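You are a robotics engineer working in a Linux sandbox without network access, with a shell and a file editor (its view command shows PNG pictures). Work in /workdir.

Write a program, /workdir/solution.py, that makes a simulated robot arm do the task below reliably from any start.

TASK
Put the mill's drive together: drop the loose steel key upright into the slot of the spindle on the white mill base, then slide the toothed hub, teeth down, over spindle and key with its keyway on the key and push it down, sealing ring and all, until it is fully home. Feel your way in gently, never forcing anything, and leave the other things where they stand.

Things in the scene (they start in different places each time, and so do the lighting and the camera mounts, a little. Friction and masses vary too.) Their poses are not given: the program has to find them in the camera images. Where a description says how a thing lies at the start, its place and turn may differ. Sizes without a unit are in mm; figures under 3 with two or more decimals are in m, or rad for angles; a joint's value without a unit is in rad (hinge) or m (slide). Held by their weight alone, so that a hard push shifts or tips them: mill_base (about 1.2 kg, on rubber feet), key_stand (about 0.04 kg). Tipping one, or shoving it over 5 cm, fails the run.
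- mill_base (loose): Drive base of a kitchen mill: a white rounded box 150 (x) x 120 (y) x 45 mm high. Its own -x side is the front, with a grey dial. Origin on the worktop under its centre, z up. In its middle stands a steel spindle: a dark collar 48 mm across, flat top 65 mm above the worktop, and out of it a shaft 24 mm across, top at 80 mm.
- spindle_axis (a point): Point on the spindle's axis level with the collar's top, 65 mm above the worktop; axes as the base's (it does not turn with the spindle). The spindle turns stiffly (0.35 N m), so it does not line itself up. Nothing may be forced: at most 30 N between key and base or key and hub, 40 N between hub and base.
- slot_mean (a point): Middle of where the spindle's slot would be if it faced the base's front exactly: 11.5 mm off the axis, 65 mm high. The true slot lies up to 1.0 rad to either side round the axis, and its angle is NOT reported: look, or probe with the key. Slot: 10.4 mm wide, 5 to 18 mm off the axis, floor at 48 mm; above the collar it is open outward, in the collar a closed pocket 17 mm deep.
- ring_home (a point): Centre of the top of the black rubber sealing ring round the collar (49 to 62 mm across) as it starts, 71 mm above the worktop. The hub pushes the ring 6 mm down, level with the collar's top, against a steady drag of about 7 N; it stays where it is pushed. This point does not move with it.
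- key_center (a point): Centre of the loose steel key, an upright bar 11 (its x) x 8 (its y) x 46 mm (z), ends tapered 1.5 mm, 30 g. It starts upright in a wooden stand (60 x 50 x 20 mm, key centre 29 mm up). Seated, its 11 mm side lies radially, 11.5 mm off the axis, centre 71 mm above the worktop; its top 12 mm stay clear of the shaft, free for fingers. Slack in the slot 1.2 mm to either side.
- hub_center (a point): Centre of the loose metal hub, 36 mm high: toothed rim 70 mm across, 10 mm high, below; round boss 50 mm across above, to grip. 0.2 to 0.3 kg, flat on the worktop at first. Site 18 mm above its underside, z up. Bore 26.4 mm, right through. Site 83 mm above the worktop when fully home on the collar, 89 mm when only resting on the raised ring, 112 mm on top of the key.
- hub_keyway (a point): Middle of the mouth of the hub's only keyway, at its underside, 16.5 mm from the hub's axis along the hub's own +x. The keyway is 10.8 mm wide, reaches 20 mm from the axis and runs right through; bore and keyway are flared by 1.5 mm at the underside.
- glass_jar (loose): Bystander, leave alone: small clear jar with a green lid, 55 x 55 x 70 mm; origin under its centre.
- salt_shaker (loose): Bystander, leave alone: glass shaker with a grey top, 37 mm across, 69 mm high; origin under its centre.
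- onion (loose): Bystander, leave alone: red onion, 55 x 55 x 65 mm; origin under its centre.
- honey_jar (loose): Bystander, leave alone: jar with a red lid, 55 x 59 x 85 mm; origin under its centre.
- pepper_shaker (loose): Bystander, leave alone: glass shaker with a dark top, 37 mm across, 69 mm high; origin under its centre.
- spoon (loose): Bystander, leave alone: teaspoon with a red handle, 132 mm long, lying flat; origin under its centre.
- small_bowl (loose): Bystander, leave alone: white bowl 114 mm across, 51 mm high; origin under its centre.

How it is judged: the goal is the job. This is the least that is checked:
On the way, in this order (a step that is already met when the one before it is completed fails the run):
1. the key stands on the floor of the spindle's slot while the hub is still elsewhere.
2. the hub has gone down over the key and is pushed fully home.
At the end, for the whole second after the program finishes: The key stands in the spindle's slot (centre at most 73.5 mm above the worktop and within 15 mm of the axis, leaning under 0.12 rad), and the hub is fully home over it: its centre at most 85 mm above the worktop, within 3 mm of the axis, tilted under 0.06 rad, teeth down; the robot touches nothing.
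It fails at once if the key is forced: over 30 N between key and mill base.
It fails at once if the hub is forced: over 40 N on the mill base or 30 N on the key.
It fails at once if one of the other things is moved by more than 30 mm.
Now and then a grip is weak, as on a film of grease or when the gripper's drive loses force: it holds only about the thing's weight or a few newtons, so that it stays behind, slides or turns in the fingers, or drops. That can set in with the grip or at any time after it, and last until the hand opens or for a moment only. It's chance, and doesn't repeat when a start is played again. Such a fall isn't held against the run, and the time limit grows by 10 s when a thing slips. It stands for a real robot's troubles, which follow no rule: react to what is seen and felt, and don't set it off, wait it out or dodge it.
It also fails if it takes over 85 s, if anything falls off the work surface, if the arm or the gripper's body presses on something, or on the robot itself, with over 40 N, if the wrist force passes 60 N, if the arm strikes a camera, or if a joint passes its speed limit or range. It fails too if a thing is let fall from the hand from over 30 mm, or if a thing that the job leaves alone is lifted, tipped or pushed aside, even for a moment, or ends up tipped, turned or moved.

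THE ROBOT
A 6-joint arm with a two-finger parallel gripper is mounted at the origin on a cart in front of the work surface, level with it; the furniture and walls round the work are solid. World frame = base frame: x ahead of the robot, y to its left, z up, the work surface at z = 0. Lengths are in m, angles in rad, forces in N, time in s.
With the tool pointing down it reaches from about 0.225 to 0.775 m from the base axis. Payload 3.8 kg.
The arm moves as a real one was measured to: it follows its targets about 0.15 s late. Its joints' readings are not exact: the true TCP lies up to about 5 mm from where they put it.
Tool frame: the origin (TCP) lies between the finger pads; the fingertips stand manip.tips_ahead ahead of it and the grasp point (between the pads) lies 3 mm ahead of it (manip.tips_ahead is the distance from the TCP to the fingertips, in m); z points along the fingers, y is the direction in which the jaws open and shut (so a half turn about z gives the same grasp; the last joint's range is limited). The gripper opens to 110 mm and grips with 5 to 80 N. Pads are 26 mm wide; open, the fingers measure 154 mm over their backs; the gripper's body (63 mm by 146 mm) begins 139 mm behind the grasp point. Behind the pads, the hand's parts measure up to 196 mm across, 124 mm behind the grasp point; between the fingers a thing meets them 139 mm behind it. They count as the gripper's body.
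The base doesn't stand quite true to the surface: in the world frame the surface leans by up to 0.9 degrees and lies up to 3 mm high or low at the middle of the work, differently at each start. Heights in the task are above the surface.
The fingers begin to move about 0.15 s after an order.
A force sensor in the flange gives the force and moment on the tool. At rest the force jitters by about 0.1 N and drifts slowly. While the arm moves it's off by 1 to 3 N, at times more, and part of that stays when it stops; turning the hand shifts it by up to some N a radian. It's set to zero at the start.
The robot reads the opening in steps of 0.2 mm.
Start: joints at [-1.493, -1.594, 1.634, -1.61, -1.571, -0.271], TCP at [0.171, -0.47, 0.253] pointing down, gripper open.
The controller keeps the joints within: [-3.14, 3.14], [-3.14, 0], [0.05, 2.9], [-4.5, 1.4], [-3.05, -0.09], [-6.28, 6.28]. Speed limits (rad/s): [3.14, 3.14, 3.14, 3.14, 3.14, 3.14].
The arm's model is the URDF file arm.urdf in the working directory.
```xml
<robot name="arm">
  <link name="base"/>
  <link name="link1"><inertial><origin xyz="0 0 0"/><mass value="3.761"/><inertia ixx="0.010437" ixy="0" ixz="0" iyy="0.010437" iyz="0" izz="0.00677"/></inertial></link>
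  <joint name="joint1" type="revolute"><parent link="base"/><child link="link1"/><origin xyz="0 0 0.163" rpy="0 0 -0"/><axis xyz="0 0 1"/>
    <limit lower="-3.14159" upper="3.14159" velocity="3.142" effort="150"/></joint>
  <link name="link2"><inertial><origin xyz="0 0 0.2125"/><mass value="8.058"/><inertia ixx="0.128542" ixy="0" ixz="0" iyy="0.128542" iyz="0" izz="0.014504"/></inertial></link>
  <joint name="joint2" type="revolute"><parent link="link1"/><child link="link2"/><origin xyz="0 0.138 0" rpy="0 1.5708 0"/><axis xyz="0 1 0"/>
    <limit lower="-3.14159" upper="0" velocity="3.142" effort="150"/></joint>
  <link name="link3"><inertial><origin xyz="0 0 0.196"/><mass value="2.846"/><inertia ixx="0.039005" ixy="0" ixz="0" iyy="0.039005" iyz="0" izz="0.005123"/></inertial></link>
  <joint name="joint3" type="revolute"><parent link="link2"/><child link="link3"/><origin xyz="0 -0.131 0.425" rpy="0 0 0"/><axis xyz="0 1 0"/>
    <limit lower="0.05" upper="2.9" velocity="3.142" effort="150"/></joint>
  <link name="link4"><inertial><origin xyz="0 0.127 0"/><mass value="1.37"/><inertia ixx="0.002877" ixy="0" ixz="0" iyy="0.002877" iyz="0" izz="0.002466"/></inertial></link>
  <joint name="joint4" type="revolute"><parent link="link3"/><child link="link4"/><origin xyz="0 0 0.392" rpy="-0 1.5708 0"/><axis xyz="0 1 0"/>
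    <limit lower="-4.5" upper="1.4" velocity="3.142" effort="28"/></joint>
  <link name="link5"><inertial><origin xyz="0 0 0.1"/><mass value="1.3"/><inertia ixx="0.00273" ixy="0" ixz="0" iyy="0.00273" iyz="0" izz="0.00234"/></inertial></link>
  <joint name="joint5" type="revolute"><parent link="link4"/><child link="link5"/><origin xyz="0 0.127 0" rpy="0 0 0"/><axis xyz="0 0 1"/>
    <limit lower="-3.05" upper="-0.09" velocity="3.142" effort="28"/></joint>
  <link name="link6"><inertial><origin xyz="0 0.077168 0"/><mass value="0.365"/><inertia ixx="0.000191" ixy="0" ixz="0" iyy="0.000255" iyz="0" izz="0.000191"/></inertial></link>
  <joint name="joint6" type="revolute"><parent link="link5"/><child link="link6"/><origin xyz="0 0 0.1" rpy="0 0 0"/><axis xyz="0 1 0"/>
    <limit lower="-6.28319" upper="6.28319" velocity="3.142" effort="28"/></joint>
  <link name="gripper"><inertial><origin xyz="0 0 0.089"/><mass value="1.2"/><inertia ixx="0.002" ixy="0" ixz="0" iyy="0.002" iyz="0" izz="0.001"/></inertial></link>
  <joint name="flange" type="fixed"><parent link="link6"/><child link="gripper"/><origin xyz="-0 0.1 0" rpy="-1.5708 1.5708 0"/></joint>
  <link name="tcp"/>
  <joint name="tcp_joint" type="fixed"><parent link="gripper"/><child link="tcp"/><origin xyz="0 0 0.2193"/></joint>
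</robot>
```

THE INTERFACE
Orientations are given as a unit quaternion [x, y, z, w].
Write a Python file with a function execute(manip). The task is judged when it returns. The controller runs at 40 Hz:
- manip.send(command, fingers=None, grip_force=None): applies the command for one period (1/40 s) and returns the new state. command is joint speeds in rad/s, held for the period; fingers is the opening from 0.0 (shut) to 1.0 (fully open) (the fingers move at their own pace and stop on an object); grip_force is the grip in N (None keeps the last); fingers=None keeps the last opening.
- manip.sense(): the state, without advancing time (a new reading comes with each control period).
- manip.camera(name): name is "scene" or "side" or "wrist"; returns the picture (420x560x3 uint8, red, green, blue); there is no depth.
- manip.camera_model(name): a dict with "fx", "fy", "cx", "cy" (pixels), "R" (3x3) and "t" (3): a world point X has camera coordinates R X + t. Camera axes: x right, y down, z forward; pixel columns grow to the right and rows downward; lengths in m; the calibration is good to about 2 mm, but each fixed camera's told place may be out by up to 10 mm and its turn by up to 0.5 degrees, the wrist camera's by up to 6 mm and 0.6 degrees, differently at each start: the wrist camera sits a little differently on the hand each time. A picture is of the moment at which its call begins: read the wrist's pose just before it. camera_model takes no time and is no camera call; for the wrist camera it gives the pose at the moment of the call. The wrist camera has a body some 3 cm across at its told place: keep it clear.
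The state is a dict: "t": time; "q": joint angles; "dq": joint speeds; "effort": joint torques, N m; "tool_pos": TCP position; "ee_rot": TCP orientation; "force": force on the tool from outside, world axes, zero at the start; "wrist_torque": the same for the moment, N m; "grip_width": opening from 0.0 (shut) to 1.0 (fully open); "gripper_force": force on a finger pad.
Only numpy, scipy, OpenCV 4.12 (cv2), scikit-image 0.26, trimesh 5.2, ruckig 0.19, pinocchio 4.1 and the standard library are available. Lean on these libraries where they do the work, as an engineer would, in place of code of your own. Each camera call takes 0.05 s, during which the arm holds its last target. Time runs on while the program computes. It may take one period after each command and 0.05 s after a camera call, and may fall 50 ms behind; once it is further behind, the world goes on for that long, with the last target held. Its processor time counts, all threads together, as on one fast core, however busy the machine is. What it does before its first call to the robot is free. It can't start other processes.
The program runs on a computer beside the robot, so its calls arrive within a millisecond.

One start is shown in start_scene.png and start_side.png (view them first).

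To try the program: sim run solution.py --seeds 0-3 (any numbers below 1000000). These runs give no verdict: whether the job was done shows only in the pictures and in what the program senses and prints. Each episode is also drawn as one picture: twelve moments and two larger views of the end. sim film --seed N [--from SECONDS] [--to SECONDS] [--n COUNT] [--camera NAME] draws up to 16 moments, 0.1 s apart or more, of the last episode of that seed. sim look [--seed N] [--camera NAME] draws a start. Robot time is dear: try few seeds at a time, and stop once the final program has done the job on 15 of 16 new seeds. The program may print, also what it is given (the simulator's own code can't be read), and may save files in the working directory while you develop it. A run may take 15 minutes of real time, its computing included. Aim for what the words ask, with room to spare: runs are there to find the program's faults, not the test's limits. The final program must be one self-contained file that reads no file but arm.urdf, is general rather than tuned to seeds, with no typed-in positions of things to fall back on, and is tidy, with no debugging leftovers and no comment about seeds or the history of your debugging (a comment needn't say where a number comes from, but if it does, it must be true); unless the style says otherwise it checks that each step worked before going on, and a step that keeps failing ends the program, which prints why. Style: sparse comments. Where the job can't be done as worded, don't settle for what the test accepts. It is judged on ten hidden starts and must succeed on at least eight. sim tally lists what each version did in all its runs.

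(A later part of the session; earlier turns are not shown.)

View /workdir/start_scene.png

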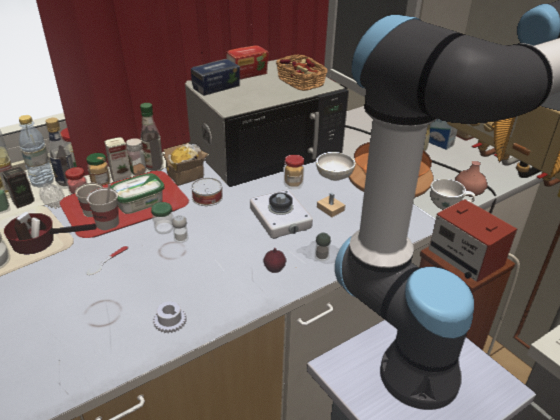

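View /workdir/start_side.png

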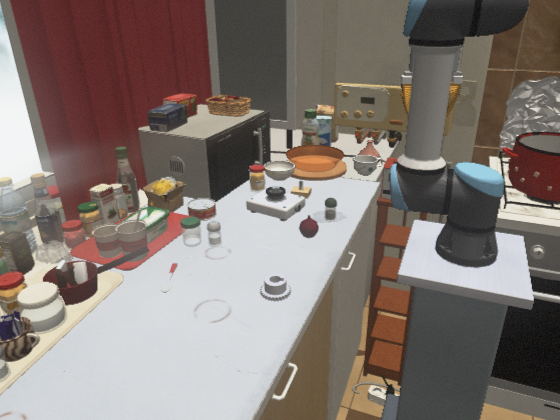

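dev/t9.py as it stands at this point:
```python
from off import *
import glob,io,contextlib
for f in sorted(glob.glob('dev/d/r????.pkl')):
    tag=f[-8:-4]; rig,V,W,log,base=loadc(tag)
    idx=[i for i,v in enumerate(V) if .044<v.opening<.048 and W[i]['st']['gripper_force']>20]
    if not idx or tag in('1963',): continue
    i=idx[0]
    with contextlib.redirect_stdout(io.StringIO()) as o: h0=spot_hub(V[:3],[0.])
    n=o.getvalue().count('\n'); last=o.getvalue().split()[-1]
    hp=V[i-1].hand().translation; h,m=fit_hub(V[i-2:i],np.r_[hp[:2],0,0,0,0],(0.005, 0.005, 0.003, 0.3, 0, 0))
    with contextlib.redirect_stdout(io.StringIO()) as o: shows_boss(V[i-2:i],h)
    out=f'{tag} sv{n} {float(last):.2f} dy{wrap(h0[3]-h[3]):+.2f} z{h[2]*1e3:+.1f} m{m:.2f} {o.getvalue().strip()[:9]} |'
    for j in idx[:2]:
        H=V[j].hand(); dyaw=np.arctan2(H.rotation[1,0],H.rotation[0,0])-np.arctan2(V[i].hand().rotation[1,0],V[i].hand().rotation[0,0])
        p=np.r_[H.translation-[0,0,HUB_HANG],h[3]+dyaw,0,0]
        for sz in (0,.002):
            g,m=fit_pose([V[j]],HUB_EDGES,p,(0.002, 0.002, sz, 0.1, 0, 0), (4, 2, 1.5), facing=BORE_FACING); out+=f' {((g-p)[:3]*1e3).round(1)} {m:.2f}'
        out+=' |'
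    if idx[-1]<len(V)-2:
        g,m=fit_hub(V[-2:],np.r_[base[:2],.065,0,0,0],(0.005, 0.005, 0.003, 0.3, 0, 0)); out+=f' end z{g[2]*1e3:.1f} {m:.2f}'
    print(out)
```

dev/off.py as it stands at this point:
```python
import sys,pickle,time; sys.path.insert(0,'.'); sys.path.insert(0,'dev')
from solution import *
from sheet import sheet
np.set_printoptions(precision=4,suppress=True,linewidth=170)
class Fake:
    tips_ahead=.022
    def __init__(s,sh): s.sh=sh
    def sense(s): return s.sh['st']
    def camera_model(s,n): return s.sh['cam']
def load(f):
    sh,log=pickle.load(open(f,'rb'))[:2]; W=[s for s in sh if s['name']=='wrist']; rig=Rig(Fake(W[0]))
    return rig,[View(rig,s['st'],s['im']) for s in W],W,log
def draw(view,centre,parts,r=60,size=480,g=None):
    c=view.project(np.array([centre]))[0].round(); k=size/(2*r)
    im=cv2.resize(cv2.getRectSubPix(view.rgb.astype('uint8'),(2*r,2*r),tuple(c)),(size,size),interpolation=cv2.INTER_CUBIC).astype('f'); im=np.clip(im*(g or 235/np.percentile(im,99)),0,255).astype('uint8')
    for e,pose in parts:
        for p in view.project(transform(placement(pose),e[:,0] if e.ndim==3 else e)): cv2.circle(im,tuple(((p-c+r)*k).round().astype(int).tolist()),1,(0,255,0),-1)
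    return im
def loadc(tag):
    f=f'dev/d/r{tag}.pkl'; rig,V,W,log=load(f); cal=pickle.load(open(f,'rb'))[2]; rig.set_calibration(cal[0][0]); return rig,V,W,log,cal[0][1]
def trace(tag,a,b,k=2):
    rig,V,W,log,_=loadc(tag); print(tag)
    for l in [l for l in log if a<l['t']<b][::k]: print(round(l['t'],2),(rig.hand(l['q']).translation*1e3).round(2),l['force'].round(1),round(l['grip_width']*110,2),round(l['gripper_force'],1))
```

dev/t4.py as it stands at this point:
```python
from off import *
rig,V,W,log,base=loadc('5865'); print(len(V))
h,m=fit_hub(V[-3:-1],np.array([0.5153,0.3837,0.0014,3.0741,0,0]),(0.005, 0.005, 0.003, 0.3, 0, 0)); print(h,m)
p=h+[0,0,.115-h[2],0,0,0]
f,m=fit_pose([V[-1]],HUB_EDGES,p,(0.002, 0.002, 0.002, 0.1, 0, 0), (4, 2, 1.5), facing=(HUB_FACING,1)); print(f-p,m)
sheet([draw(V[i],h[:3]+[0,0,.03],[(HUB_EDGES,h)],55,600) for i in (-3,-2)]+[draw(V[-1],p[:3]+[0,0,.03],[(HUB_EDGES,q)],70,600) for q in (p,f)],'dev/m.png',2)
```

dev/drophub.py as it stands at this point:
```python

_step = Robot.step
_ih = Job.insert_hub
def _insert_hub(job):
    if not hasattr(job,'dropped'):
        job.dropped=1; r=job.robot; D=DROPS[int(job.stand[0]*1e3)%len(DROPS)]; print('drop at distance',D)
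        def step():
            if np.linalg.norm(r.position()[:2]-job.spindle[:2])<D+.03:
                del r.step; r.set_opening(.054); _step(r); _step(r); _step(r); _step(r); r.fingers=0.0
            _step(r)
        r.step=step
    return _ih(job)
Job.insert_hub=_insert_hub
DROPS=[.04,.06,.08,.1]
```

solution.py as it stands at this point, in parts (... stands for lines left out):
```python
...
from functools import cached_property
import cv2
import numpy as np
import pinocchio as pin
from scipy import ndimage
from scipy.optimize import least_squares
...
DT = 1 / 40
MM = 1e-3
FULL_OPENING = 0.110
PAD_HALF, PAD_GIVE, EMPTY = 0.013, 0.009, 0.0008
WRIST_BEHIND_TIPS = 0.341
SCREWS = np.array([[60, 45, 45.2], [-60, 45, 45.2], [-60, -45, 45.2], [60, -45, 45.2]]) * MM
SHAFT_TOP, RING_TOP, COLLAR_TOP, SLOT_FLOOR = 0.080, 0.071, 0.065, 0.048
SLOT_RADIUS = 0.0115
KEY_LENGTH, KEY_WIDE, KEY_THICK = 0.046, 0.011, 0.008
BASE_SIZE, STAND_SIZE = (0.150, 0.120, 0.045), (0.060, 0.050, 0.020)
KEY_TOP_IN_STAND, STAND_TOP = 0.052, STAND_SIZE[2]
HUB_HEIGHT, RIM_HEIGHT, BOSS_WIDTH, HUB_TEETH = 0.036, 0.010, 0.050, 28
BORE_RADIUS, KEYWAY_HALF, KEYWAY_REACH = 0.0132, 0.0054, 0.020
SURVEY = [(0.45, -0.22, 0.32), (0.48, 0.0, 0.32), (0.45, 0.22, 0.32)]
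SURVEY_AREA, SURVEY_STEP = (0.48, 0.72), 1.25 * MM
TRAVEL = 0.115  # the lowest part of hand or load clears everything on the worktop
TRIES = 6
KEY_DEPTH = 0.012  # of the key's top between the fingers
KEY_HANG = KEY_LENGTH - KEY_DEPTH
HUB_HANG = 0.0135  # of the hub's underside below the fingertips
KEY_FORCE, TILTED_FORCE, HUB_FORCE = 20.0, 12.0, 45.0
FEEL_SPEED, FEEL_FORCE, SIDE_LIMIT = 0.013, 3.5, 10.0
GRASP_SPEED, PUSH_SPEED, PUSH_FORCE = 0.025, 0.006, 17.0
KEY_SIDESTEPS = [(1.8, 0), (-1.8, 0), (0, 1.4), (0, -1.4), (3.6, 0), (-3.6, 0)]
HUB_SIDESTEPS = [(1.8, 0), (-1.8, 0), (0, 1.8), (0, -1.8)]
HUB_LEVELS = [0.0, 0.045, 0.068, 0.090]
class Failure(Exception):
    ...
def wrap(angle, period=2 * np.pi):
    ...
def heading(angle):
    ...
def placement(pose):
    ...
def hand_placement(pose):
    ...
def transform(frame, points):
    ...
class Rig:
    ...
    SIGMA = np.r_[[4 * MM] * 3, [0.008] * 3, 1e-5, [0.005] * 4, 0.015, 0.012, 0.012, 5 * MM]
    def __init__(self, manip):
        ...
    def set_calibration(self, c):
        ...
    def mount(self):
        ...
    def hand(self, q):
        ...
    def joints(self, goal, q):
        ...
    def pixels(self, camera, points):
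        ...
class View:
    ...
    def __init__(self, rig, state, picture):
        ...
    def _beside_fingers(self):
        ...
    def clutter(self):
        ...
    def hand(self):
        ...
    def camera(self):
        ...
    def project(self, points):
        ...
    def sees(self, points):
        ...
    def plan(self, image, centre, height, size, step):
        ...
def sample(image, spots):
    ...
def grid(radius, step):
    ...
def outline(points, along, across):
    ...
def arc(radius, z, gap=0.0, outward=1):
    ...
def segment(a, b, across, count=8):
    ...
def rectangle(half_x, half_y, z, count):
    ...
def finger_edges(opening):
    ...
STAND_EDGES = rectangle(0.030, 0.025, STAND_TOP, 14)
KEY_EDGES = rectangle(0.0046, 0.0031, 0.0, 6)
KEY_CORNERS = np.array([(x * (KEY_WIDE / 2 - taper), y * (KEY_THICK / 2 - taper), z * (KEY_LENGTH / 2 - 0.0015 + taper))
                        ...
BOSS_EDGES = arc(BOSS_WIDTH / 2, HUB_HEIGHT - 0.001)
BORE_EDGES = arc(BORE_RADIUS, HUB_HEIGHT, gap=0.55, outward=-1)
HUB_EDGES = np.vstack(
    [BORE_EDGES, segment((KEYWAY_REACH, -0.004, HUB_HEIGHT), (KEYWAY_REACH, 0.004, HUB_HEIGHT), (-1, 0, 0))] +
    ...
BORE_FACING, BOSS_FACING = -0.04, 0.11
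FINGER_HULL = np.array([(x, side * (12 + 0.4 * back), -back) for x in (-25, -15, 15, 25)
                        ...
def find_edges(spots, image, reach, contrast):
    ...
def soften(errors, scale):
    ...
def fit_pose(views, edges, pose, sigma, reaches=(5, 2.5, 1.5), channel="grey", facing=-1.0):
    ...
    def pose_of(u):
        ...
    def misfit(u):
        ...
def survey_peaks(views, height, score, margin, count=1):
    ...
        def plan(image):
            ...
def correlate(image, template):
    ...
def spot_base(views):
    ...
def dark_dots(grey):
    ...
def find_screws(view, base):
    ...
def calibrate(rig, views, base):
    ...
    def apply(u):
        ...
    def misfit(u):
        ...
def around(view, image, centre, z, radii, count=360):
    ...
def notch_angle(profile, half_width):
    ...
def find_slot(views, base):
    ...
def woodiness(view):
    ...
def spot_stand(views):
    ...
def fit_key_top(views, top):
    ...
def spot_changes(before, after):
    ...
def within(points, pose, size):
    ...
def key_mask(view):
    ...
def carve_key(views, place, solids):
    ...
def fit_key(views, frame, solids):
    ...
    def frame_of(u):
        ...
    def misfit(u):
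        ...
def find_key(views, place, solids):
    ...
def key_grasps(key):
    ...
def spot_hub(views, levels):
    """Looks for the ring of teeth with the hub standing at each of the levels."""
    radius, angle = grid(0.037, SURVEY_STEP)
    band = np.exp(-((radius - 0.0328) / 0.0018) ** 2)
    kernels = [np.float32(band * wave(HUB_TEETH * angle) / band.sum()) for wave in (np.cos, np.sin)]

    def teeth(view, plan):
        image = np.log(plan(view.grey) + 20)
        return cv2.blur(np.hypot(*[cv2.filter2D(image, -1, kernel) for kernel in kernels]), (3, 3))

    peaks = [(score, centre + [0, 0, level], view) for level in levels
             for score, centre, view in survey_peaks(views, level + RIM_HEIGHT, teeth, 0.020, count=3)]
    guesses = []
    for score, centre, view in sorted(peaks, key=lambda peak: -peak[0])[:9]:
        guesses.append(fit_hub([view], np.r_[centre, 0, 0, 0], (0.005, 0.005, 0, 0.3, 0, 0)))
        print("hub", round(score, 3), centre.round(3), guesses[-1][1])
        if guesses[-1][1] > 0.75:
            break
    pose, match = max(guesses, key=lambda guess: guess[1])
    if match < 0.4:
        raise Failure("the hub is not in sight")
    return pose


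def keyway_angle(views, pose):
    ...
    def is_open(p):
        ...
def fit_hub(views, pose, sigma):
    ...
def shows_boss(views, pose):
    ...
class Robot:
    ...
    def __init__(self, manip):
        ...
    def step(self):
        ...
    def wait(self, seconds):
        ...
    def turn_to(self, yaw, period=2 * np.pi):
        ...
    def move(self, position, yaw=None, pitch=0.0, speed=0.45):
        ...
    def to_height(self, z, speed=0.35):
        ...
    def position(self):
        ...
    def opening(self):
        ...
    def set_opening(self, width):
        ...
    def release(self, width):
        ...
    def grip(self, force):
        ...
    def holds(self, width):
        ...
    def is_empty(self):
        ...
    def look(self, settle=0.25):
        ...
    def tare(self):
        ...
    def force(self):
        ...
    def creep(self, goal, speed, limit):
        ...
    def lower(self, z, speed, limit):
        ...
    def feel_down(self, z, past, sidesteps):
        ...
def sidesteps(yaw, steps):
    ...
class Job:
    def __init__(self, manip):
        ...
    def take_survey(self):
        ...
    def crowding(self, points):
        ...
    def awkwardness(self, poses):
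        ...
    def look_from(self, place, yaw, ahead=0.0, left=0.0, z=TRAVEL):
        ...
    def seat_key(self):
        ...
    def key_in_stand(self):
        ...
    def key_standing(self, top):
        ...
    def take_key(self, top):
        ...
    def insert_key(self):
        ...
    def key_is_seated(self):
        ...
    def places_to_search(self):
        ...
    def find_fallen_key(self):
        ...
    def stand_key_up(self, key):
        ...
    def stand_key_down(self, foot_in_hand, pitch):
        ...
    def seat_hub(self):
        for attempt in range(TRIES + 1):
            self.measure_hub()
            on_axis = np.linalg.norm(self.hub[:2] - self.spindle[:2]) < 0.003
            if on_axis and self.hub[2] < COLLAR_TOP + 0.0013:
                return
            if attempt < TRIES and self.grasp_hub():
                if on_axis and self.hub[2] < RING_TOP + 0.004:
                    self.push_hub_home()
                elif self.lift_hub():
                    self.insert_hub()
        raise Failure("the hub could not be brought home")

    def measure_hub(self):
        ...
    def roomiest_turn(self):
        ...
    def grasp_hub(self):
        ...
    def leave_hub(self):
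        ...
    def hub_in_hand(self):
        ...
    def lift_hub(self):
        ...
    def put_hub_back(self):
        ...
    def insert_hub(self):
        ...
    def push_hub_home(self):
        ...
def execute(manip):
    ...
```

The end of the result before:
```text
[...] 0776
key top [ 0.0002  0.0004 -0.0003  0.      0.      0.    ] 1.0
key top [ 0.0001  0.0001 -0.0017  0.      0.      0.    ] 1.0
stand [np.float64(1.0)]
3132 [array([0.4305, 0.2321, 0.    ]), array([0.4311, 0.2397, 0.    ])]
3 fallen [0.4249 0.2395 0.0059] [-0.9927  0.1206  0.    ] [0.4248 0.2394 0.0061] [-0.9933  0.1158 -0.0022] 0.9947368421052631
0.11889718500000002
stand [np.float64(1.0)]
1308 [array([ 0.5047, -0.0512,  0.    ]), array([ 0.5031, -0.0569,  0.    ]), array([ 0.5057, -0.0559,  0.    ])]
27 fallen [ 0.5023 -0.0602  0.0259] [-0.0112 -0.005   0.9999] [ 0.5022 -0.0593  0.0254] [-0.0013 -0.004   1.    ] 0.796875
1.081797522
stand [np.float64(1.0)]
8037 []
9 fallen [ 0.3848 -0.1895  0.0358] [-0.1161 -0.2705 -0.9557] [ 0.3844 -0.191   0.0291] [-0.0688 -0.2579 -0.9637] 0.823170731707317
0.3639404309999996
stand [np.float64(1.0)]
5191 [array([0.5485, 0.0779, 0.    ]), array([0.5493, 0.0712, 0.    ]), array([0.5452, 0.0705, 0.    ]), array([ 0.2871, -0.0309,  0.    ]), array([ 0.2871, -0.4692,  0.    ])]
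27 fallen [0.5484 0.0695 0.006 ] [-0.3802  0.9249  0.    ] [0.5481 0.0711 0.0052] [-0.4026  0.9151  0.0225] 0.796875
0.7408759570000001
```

```bash
cd /workdir; python3 - <<'E'
s=open('solution.py').read()
def rep(a,b,n=1):
    global s
    assert s.count(a)>=1,a
    s=s.replace(a,b)
rep("guesses.append(fit_hub([view], np.r_","guesses.append(fit_hub(views, np.r_")
rep("(score, centre + [0, 0, level], view) for level","(score, centre + [0, 0, level]) for level")
rep("for score, centre, view in survey_peaks(views, level","for score, centre, _ in survey_peaks(views, level")
rep("for score, centre, view in sorted(peaks","for score, centre in sorted(peaks")
rep("COLLAR_TOP + 0.0013","COLLAR_TOP + 0.0015")
open('solution.py','w').write(s)
E
python3 dev/t9.py | cut -c1-24 | tr '\n' ';'; python3 -c "
import sys; sys.path.insert(0,'dev')
from off import *
for tag,sl in (('8299',slice(15,18)),('8116',slice(16,19))):
    rig,V,W,log,b=loadc(tag); print([round(v.hand().translation[2],2) for v in V[sl]]); print(spot_hub(V[sl],HUB_LEVELS))"
cat > dev/F.sh <<'E'
awk '/^    fallen/{n++; if($NF>b){b=$NF;l=$0}; next} {if(n)print n,l; n=0;b=0; print}' | grep -vE '^    (cal|stand \[|spindle|boss|hub 0|in hand|options)|drawn|printed' | sed 's/peaks (forces.*limit)//' | cut -c1-190
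E
cat solution.py dev/dropkey.py dev/wrap.py > dev/run.py; sim run dev/run.py --seeds 22,24,27,28,29 | bash dev/F.sh
```

```text
0557 sv1 1.00 dy-0.00 z-;0776 sv1 1.00 dy+0.01 z-;1804 sv1 0.98 dy+0.01 z+;1936 sv1 1.00 dy-0.00 z+;1951 sv1 0.99 dy-0.00 z+;2167 sv1 1.00 dy+0.01 z-;3686 sv1 1.00 dy+0.00 z-;4254 sv1 1.00 dy+0.01 z-;4398 sv1 1.00 dy+0.01 z-;5191 sv1 0.99 dy+0.01 z-;5698 sv2 1.00 dy-0.01 z-;5865 sv1 1.00 dy-0.00 z+;6008 sv1 1.00 dy-0.01 z+;6680 sv1 0.93 dy+0.00 z+;6728 sv1 1.00 dy+0.01 z-;7464 sv1 0.98 dy-0.00 z-;7846 sv1 0.92 dy+0.00 z+;8116 sv1 1.00 dy+0.01 z-;8299 sv1 1.00 dy-0.06 z+;8497 sv1 0.87 dy-0.00 z+;9738 sv1 1.00 dy+0.00 z+;[np.float64(0.32), np.float64(0.32), np.float64(0.32)]
hub 0.05 [0.481 0.334 0.   ] 1.0
[0.4803 0.3339 0.     3.5033 0.     0.    ]
[np.float64(0.32), np.float64(0.32), np.float64(0.32)]
hub 0.062 [ 0.548 -0.093  0.045] 0.3516483516483517
hub 0.043 [ 0.547 -0.079  0.068] 0.09473684210526316
hub 0.04 [ 0.549 -0.12   0.   ] 0.2786885245901639
hub 0.034 [ 0.548 -0.108  0.045] 0.06329113924050633
hub 0.033 [ 0.549 -0.098  0.   ] 0.22627737226277372
hub 0.027 [ 0.335 -0.47   0.09 ] 0.32432432432432434
hub 0.025 [ 0.574 -0.027  0.   ] 0.21621621621621623
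hub 0.025 [ 0.547 -0.11   0.   ] 1.0
[ 0.5483 -0.1051  0.      3.659   0.      0.    ]
seed 22: ran (68.13 s, 0.42 s of it while the program computed)
  : {'wrist_N': 18.85, 'joint_speed': 0.72}
    key top [-0.0001 -0.     -0.0008  0.      0.      0.    ] 1.0
    grip 0.005524886877828055 20.0000719120726 13.2833
    drop at distance 0.09
    key in True 0.04723469542166729 [0.0819 0.2605 2.5035] 0.00044199095022624433 21.0333
    key top [0.0061 0.0037 0.0005 0.     0.     0.    ] 0.2916666666666667
    search [ 0.497  -0.0072  0.    ] 23.1083
9     fallen [ 0.5037 -0.0562  0.0273] [-0.0152 -0.     -0.9999] [ 0.5022 -0.0593  0.0248] [ 0.0045  0.0002 -1.    ] 0.806282722513089
    tilted grip False [ 0.501  -0.056   0.0351  1.908   0.3013] [ 0.501  -0.056   0.0419] 0.007071855203619909 [-0.3092 -0.1542  0.6784] 32.4167
    stand down [0.4887 0.0033 0.0401 1.908  0.3   ] 0.16517452478999262
    stood False [0.4888 0.0032 0.0418] [ 0.1574 -0.1983  1.7046] 0.007071855203619909 36.9667
    key top [-0.0003  0.0001 -0.0008  1.5708  0.      0.    ] 1.0
    grip 0.005524886877828055 20.00006825197488 42.7667
    key in True 0.0483228458512415 [-0.144   0.2175  5.4507] 0.005524886877828055 48.9167
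    key top [-0.      0.0001 -0.0005  0.      0.      0.    ] 1.0
    hub [ 0.5053 -0.2507 -0.0006  2.833   0.      0.    ] 1.0 0.29999999999999993 54.9667
    grip 0.04663004524886878 44.99999416300852 [-0.6351  0.1458  1.2579] 57.5917
    home False 0.06446544004166666 [-7.0438  3.0277 18.015 ] 64.2167
    hub [ 0.5188 -0.1242  0.0653  2.3918  0.      0.    ] 1.0 -0.0 66.6917
    done: the key is seated and the hub is home
    tag 1308 end 66.7417
seed 24: ran (64.72 s, 0.39 s of it while the program computed)
  : {'wrist_N': 15.38, 'joint_speed': 0.73}
    key top [ 0.      0.0001 -0.001   0.      0.      0.    ] 1.0
    grip 0.005524886877828055 20.000061832834035 11.85
    drop at distance 0.16
    key in True 0.047185697441169266 [-0.4346 -0.2591  1.9862] 0.00044199095022624433 18.175
    key top [0.0043 0.0055 0.0001 0.     0.     0.    ] 0.2708333333333333
    search [ 0.3826 -0.1934  0.    ] 20.25
9     fallen [ 0.3848 -0.1889  0.0374] [-0.0877 -0.228  -0.9697] [ 0.3846 -0.1909  0.0293] [-0.0733 -0.2552 -0.9641] 0.8015267175572519
    tilted grip True [ 0.3845 -0.1915  0.0402  4.4643  0.0314] [ 0.3845 -0.1915  0.0402] 0.008397828054298643 [-0.1929 -0.0867  0.4072] 27.8167
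    stand down [ 0.4594 -0.2435  0.0333 -1.8189  0.3   ] 0.17909106945295217
    stood False [ 0.4595 -0.2435  0.0338] [-0.4635 -0.2575  2.1331] 0.008397828054298643 32.5667
    key top [-0.0001 -0.0002 -0.0024  1.5708  0.      0.    ] 1.0
    grip 0.005524886877828055 19.999990740325302 38.3917
    key in True 0.048361961428857084 [-0.892   0.0264  7.9201] 0.005524886877828055 44.6667
    key top [ 0.      0.0001 -0.0001  0.      0.      0.    ] 1.0
    hub [0.5755 0.2983 0.001  2.8816 0.     0.    ] 1.0 -0.15000000000000002 50.0917
    grip 0.04663004524886878 45.00017155972898 [-0.3032 -0.0356  1.1986] 52.7167
    home True 0.06069215883948541 [-2.1556 -0.2838 16.0298] 60.8167
    hub [ 0.4356 -0.0195  0.0655  2.8     0.      0.    ] 1.0 -0.0 63.2917
    done: the key is seated and the hub is home
    tag 8037 end 63.3417
seed 27: ran (76.13 s, 0.81 s of it while the program computed)
  : {'wrist_N': 8.76, 'joint_speed': 0.72}
    key top [-0.     -0.     -0.0007  0.      0.      0.    ] 1.0
    grip 0.005524886877828055 20.000122433993965 11.7583
    drop at distance 0.12
    key in True 0.04723060110610289 [-0.5175 -0.126   3.3836] 0.00044199095022624433 18.3083
    key top [0.0059 0.0041 0.0004 0.     0.     0.    ] 0.2708333333333333
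    search [ 0.4262 -0.0412  0.    ] 20.3833
27     fallen [ 0.4378 -0.0038  0.0058] [0.0839 0.9965 0.    ] [0.4383 0.0009 0.0049] [0.1052 0.9941 0.0279] 0.6185567010309279
    search [0.4434 0.0006 0.    ] 28.325
3     fallen [0.4387 0.0061 0.0059] [0.1079 0.9942 0.    ] [0.4389 0.0066 0.0052] [0.1031 0.9946 0.0123] 0.9583333333333334
    tilted grip False [ 0.4387  0.0051  0.0081  1.4675 -0.4831] [0.4388 0.0051 0.025 ] 0.00044199095022624433 [-0.1816 -0.0762  0.4093] 36.775
    search [0.4388 0.0051 0.    ] 38.625
3     fallen [0.4388 0.0066 0.0059] [0.1028 0.9947 0.    ] [0.4389 0.0065 0.0052] [0.1022 0.9946 0.0165] 0.9635416666666666
    tilted grip False [ 0.4387  0.0051  0.0081  1.4684 -0.4873] [0.4387 0.0051 0.0249] 0.00044199095022624433 [0.0089 0.1247 0.1081] 45.775
    search [0.4388 0.0051 0.    ] 47.625
3     fallen [0.4388 0.0065 0.0059] [0.1032 0.9947 0.    ] [0.4389 0.0066 0.0054] [0.1008 0.9948 0.0166] 0.9583333333333334
    tilted grip False [ 0.4387  0.0051  0.0082  1.4698 -0.4874] [0.4387 0.0051 0.0248] 0.00044199095022624433 [ 0.3354 -0.2234  0.1664] 54.85
    search [0.4388 0.0051 0.    ] 56.7
3     fallen [0.4388 0.0066 0.0059] [0.1047 0.9945 0.    ] [0.4389 0.0065 0.0052] [0.1025 0.9945 0.0221] 0.9635416666666666
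    tilted grip False [ 0.4387  0.0051  0.008   1.4681 -0.4929] [0.4387 0.0051 0.025 ] 0.00044199095022624433 [-0.3433  0.1466 -0.4441] 63.85
    search [0.4388 0.005  0.    ] 65.7
3     fallen [0.4389 0.0065 0.0059] [0.1059 0.9944 0.    ] [0.4389 0.0065 0.005 ] [0.1021 0.9947 0.0125] 0.9635416666666666
    tilted grip False [ 0.4387  0.0051  0.0079  1.4685 -0.4833] [0.4387 0.0051 0.0248] 0.00044199095022624433 [0.2331 0.1435 0.1769] 72.9
    stopped: the key could not be seated in the slot
    tag 6779 end 74.75
seed 28: ran (73.64 s, 0.44 s of it while the program computed)
  : {'wrist_N': 16.5, 'joint_speed': 0.8}
    key top [-0.0001 -0.     -0.0013  0.      0.      0.    ] 1.0
    grip 0.005524886877828055 20.000004877801985 12.0083
    drop at distance 0.2
    key in True 0.04727395763280043 [-0.2668  0.2438  3.1861] 0.00044199095022624433 18.3833
    key top [ 0.0066  0.0053 -0.0033  0.      0.      0.    ] 0.1875
    search [ 0.4236 -0.1357  0.    ] 20.4583
6     fallen [ 0.4226 -0.1356  0.0358] [-0.0103 -0.0092  0.9999] [ 0.4229 -0.1361  0.03  ] [-0.0204  0.0066  0.9998] 0.8809523809523809
    tilted grip True [ 0.4227 -0.1361  0.041  -2.4571  0.0116] [ 0.4227 -0.1361  0.041 ] 0.005745882352941177 [-0.2082  0.2348  0.5127] 29.575
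    search [ 0.4226 -0.136   0.    ] 30.65
6     fallen [ 0.4225 -0.1359  0.0358] [-0.0058  0.0091  0.9999] [ 0.4226 -0.1362  0.03  ] [-0.0108  0.002   0.9999] 0.8692307692307693
    tilted grip True [ 0.4225 -0.1361  0.041   0.6657 -0.0073] [ 0.4225 -0.1361  0.0411] 0.004861900452488689 [0.3351 0.2449 0.3794] 38.4583
    stand down [ 0.5198 -0.1498  0.034   6.9489  0.    ] 0.1836381302052977
    stood False [ 0.5199 -0.1499  0.035 ] [ 0.114  -0.4484  2.1772] 0.004861900452488689 42.6083
    key top [-0.0006  0.0003 -0.0019  0.      0.      0.    ] 1.0
    grip 0.003756923076923077 20.000299368984997 47.3333
    key in True 0.048387029386298075 [-0.6082  0.2614  5.2333] 0.003756923076923077 53.3583
    key top [ 0.0001 -0.0001 -0.0001  0.      0.      0.    ] 1.0
    hub [0.5311 0.3664 0.0011 3.2788 0.     0.    ] 1.0 -0.75 59.1833
    grip 0.04508307692307693 45.00020620136638 [ 0.0513 -0.0937  0.7359] 61.8083
    home False 0.06555350579806425 [-5.8449  0.7625 17.5379] 69.4583
    hub [ 0.62   -0.0512  0.0651  2.9885  0.      0.    ] 1.0 -0.0 72.2083
    done: the key is seated and the hub is home
    tag 7251 end 72.2583
seed 29: ran (67.38 s, 0.23 s of it while the program computed)
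  : {'wrist_N': 20.68, 'joint_speed': 0.71}
    key top [-0.0002 -0.     -0.0009  0.      0.      0.    ] 1.0
    grip 0.005524886877828055 20.000124382786453 11.7417
    drop at distance 0.09
    key in True 0.047229379843181624 [-0.4318  0.0643  2.7853] 0.00044199095022624433 18.0917
    key top [ 0.0056  0.0053 -0.0015  1.5708  0.      0.    ] 0.3125
    search [ 0.4869 -0.1025  0.    ] 20.1667
3     fallen [ 0.4594 -0.0744  0.0058] [0.5139 0.8578 0.    ] [ 0.4624 -0.0715  0.0044] [ 0.4338  0.901  -0.0043] 0.8870967741935484
    tilted grip True [ 0.4613 -0.0737  0.0089  1.122  -0.6165] [ 0.4613 -0.0737  0.0089] 0.008397828054298643 [-0.5006 -0.2971  0.7925] 30.3167
    stand down [0.402  0.1241 0.0254 1.122  0.95  ] 0.25553335045563014
    stood False [0.402  0.1241 0.0284] [-0.0244  0.1499  2.3484] 0.008397828054298643 36.0417
    key top [ 0.      0.001  -0.0011  1.5708  0.      0.    ] 1.0
    grip 0.005524886877828055 20.000112934503704 42.6167
    key in True 0.04796094522320685 [-0.4742  0.3606  5.2666] 0.005524886877828055 48.6417
    key top [-0.0001 -0.     -0.0013  0.      0.      0.    ] 1.0
    hub [0.5106 0.1496 0.0002 3.1499 0.     0.    ] 0.9893617021276596 -1.1102230246251565e-16 54.3167
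    grip 0.04663004524886878 45.00009719602531 [-0.976  -0.4999  1.3441] 56.9417
    home False 0.06488103342250542 [-8.2391  1.9531 19.5179] 63.5167
    hub [0.4854 0.0161 0.0652 2.8879 0.     0.    ] 1.0 -0.0 65.9667
    done: the key is seated and the hub is home
    tag 8793 end 66.0167
5 run
```

```bash
cd /workdir; sed -i 's/r.fingers=0.0/r.fingers=0.0; r.gripping=True/' dev/dropkey.py dev/drophub.py; cat > dev/t4.py <<'E'
from off import *
rig,V,W,log,base=loadc('6779'); print(base,len(V))
print(placement(base).actInv(np.array([.4389,.0066,.005])))
sheet([w['im'] for w in W[16:19]],'dev/m.png',3); trace('6779',35.6,36.5,2)
E
python3 dev/t4.py; sim film --seed 27 --from 35.5 --to 36.6 --n 4 --camera side
```

View /workdir/dev/m.png

```text
[0.4476 0.0992 0.     3.069  0.     0.    ] 31
[0.002 0.093 0.005]
6779
35.62 [438.7    5.11  37.14] [-1.2 -1.  -1.2] 22.1 0.0
35.67 [438.6    5.16  33.12] [-1.1 -0.4 -1.6] 22.1 0.0
35.73 [438.57   5.2   30.7 ] [-0.8  0.  -1.2] 22.1 0.0
35.77 [438.64   5.15  29.46] [-0.9  0.  -1.2] 22.1 0.0
35.83 [438.65   5.16  28.76] [-0.8 -0.1 -0.9] 22.1 0.0
35.88 [438.7    5.11  28.43] [-0.7 -0.2 -0.8] 22.1 0.0
35.92 [438.72   5.11  28.28] [-0.7 -0.1 -0.6] 22.1 0.0
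35.98 [438.73   5.11  28.19] [-0.5  0.1 -0.3] 22.1 0.0
36.02 [438.76   5.08  27.98] [-0.7  0.2 -0.2] 22.1 0.0
36.08 [438.77   5.08  27.56] [-0.8 -0.1 -0.4] 22.1 0.0
36.12 [438.77   5.08  26.98] [-0.3  0.  -0.3] 22.1 0.0
36.17 [438.74   5.09  26.31] [-0.5 -0.1 -0.4] 22.1 0.0
36.23 [438.77   5.12  25.62] [-0.4 -0.1  0.4] 22.1 0.3
36.27 [438.87   5.11  24.96] [0.  0.6 2.8] 22.1 1.4
36.33 [439.09   5.16  24.46] [1.4 1.1 6.2] 21.88 3.0
36.38 [439.16   5.18  24.57] [0.7 0.6 5.3] 21.88 2.4
36.42 [439.11   5.14  24.8 ] [0.2 0.6 3.3] 21.88 1.6
36.48 [438.85   5.07  24.81] [-0.6 -0.1 -0.7] 12.82 0.0
picture: /workdir/pics/part_1_27.png
```

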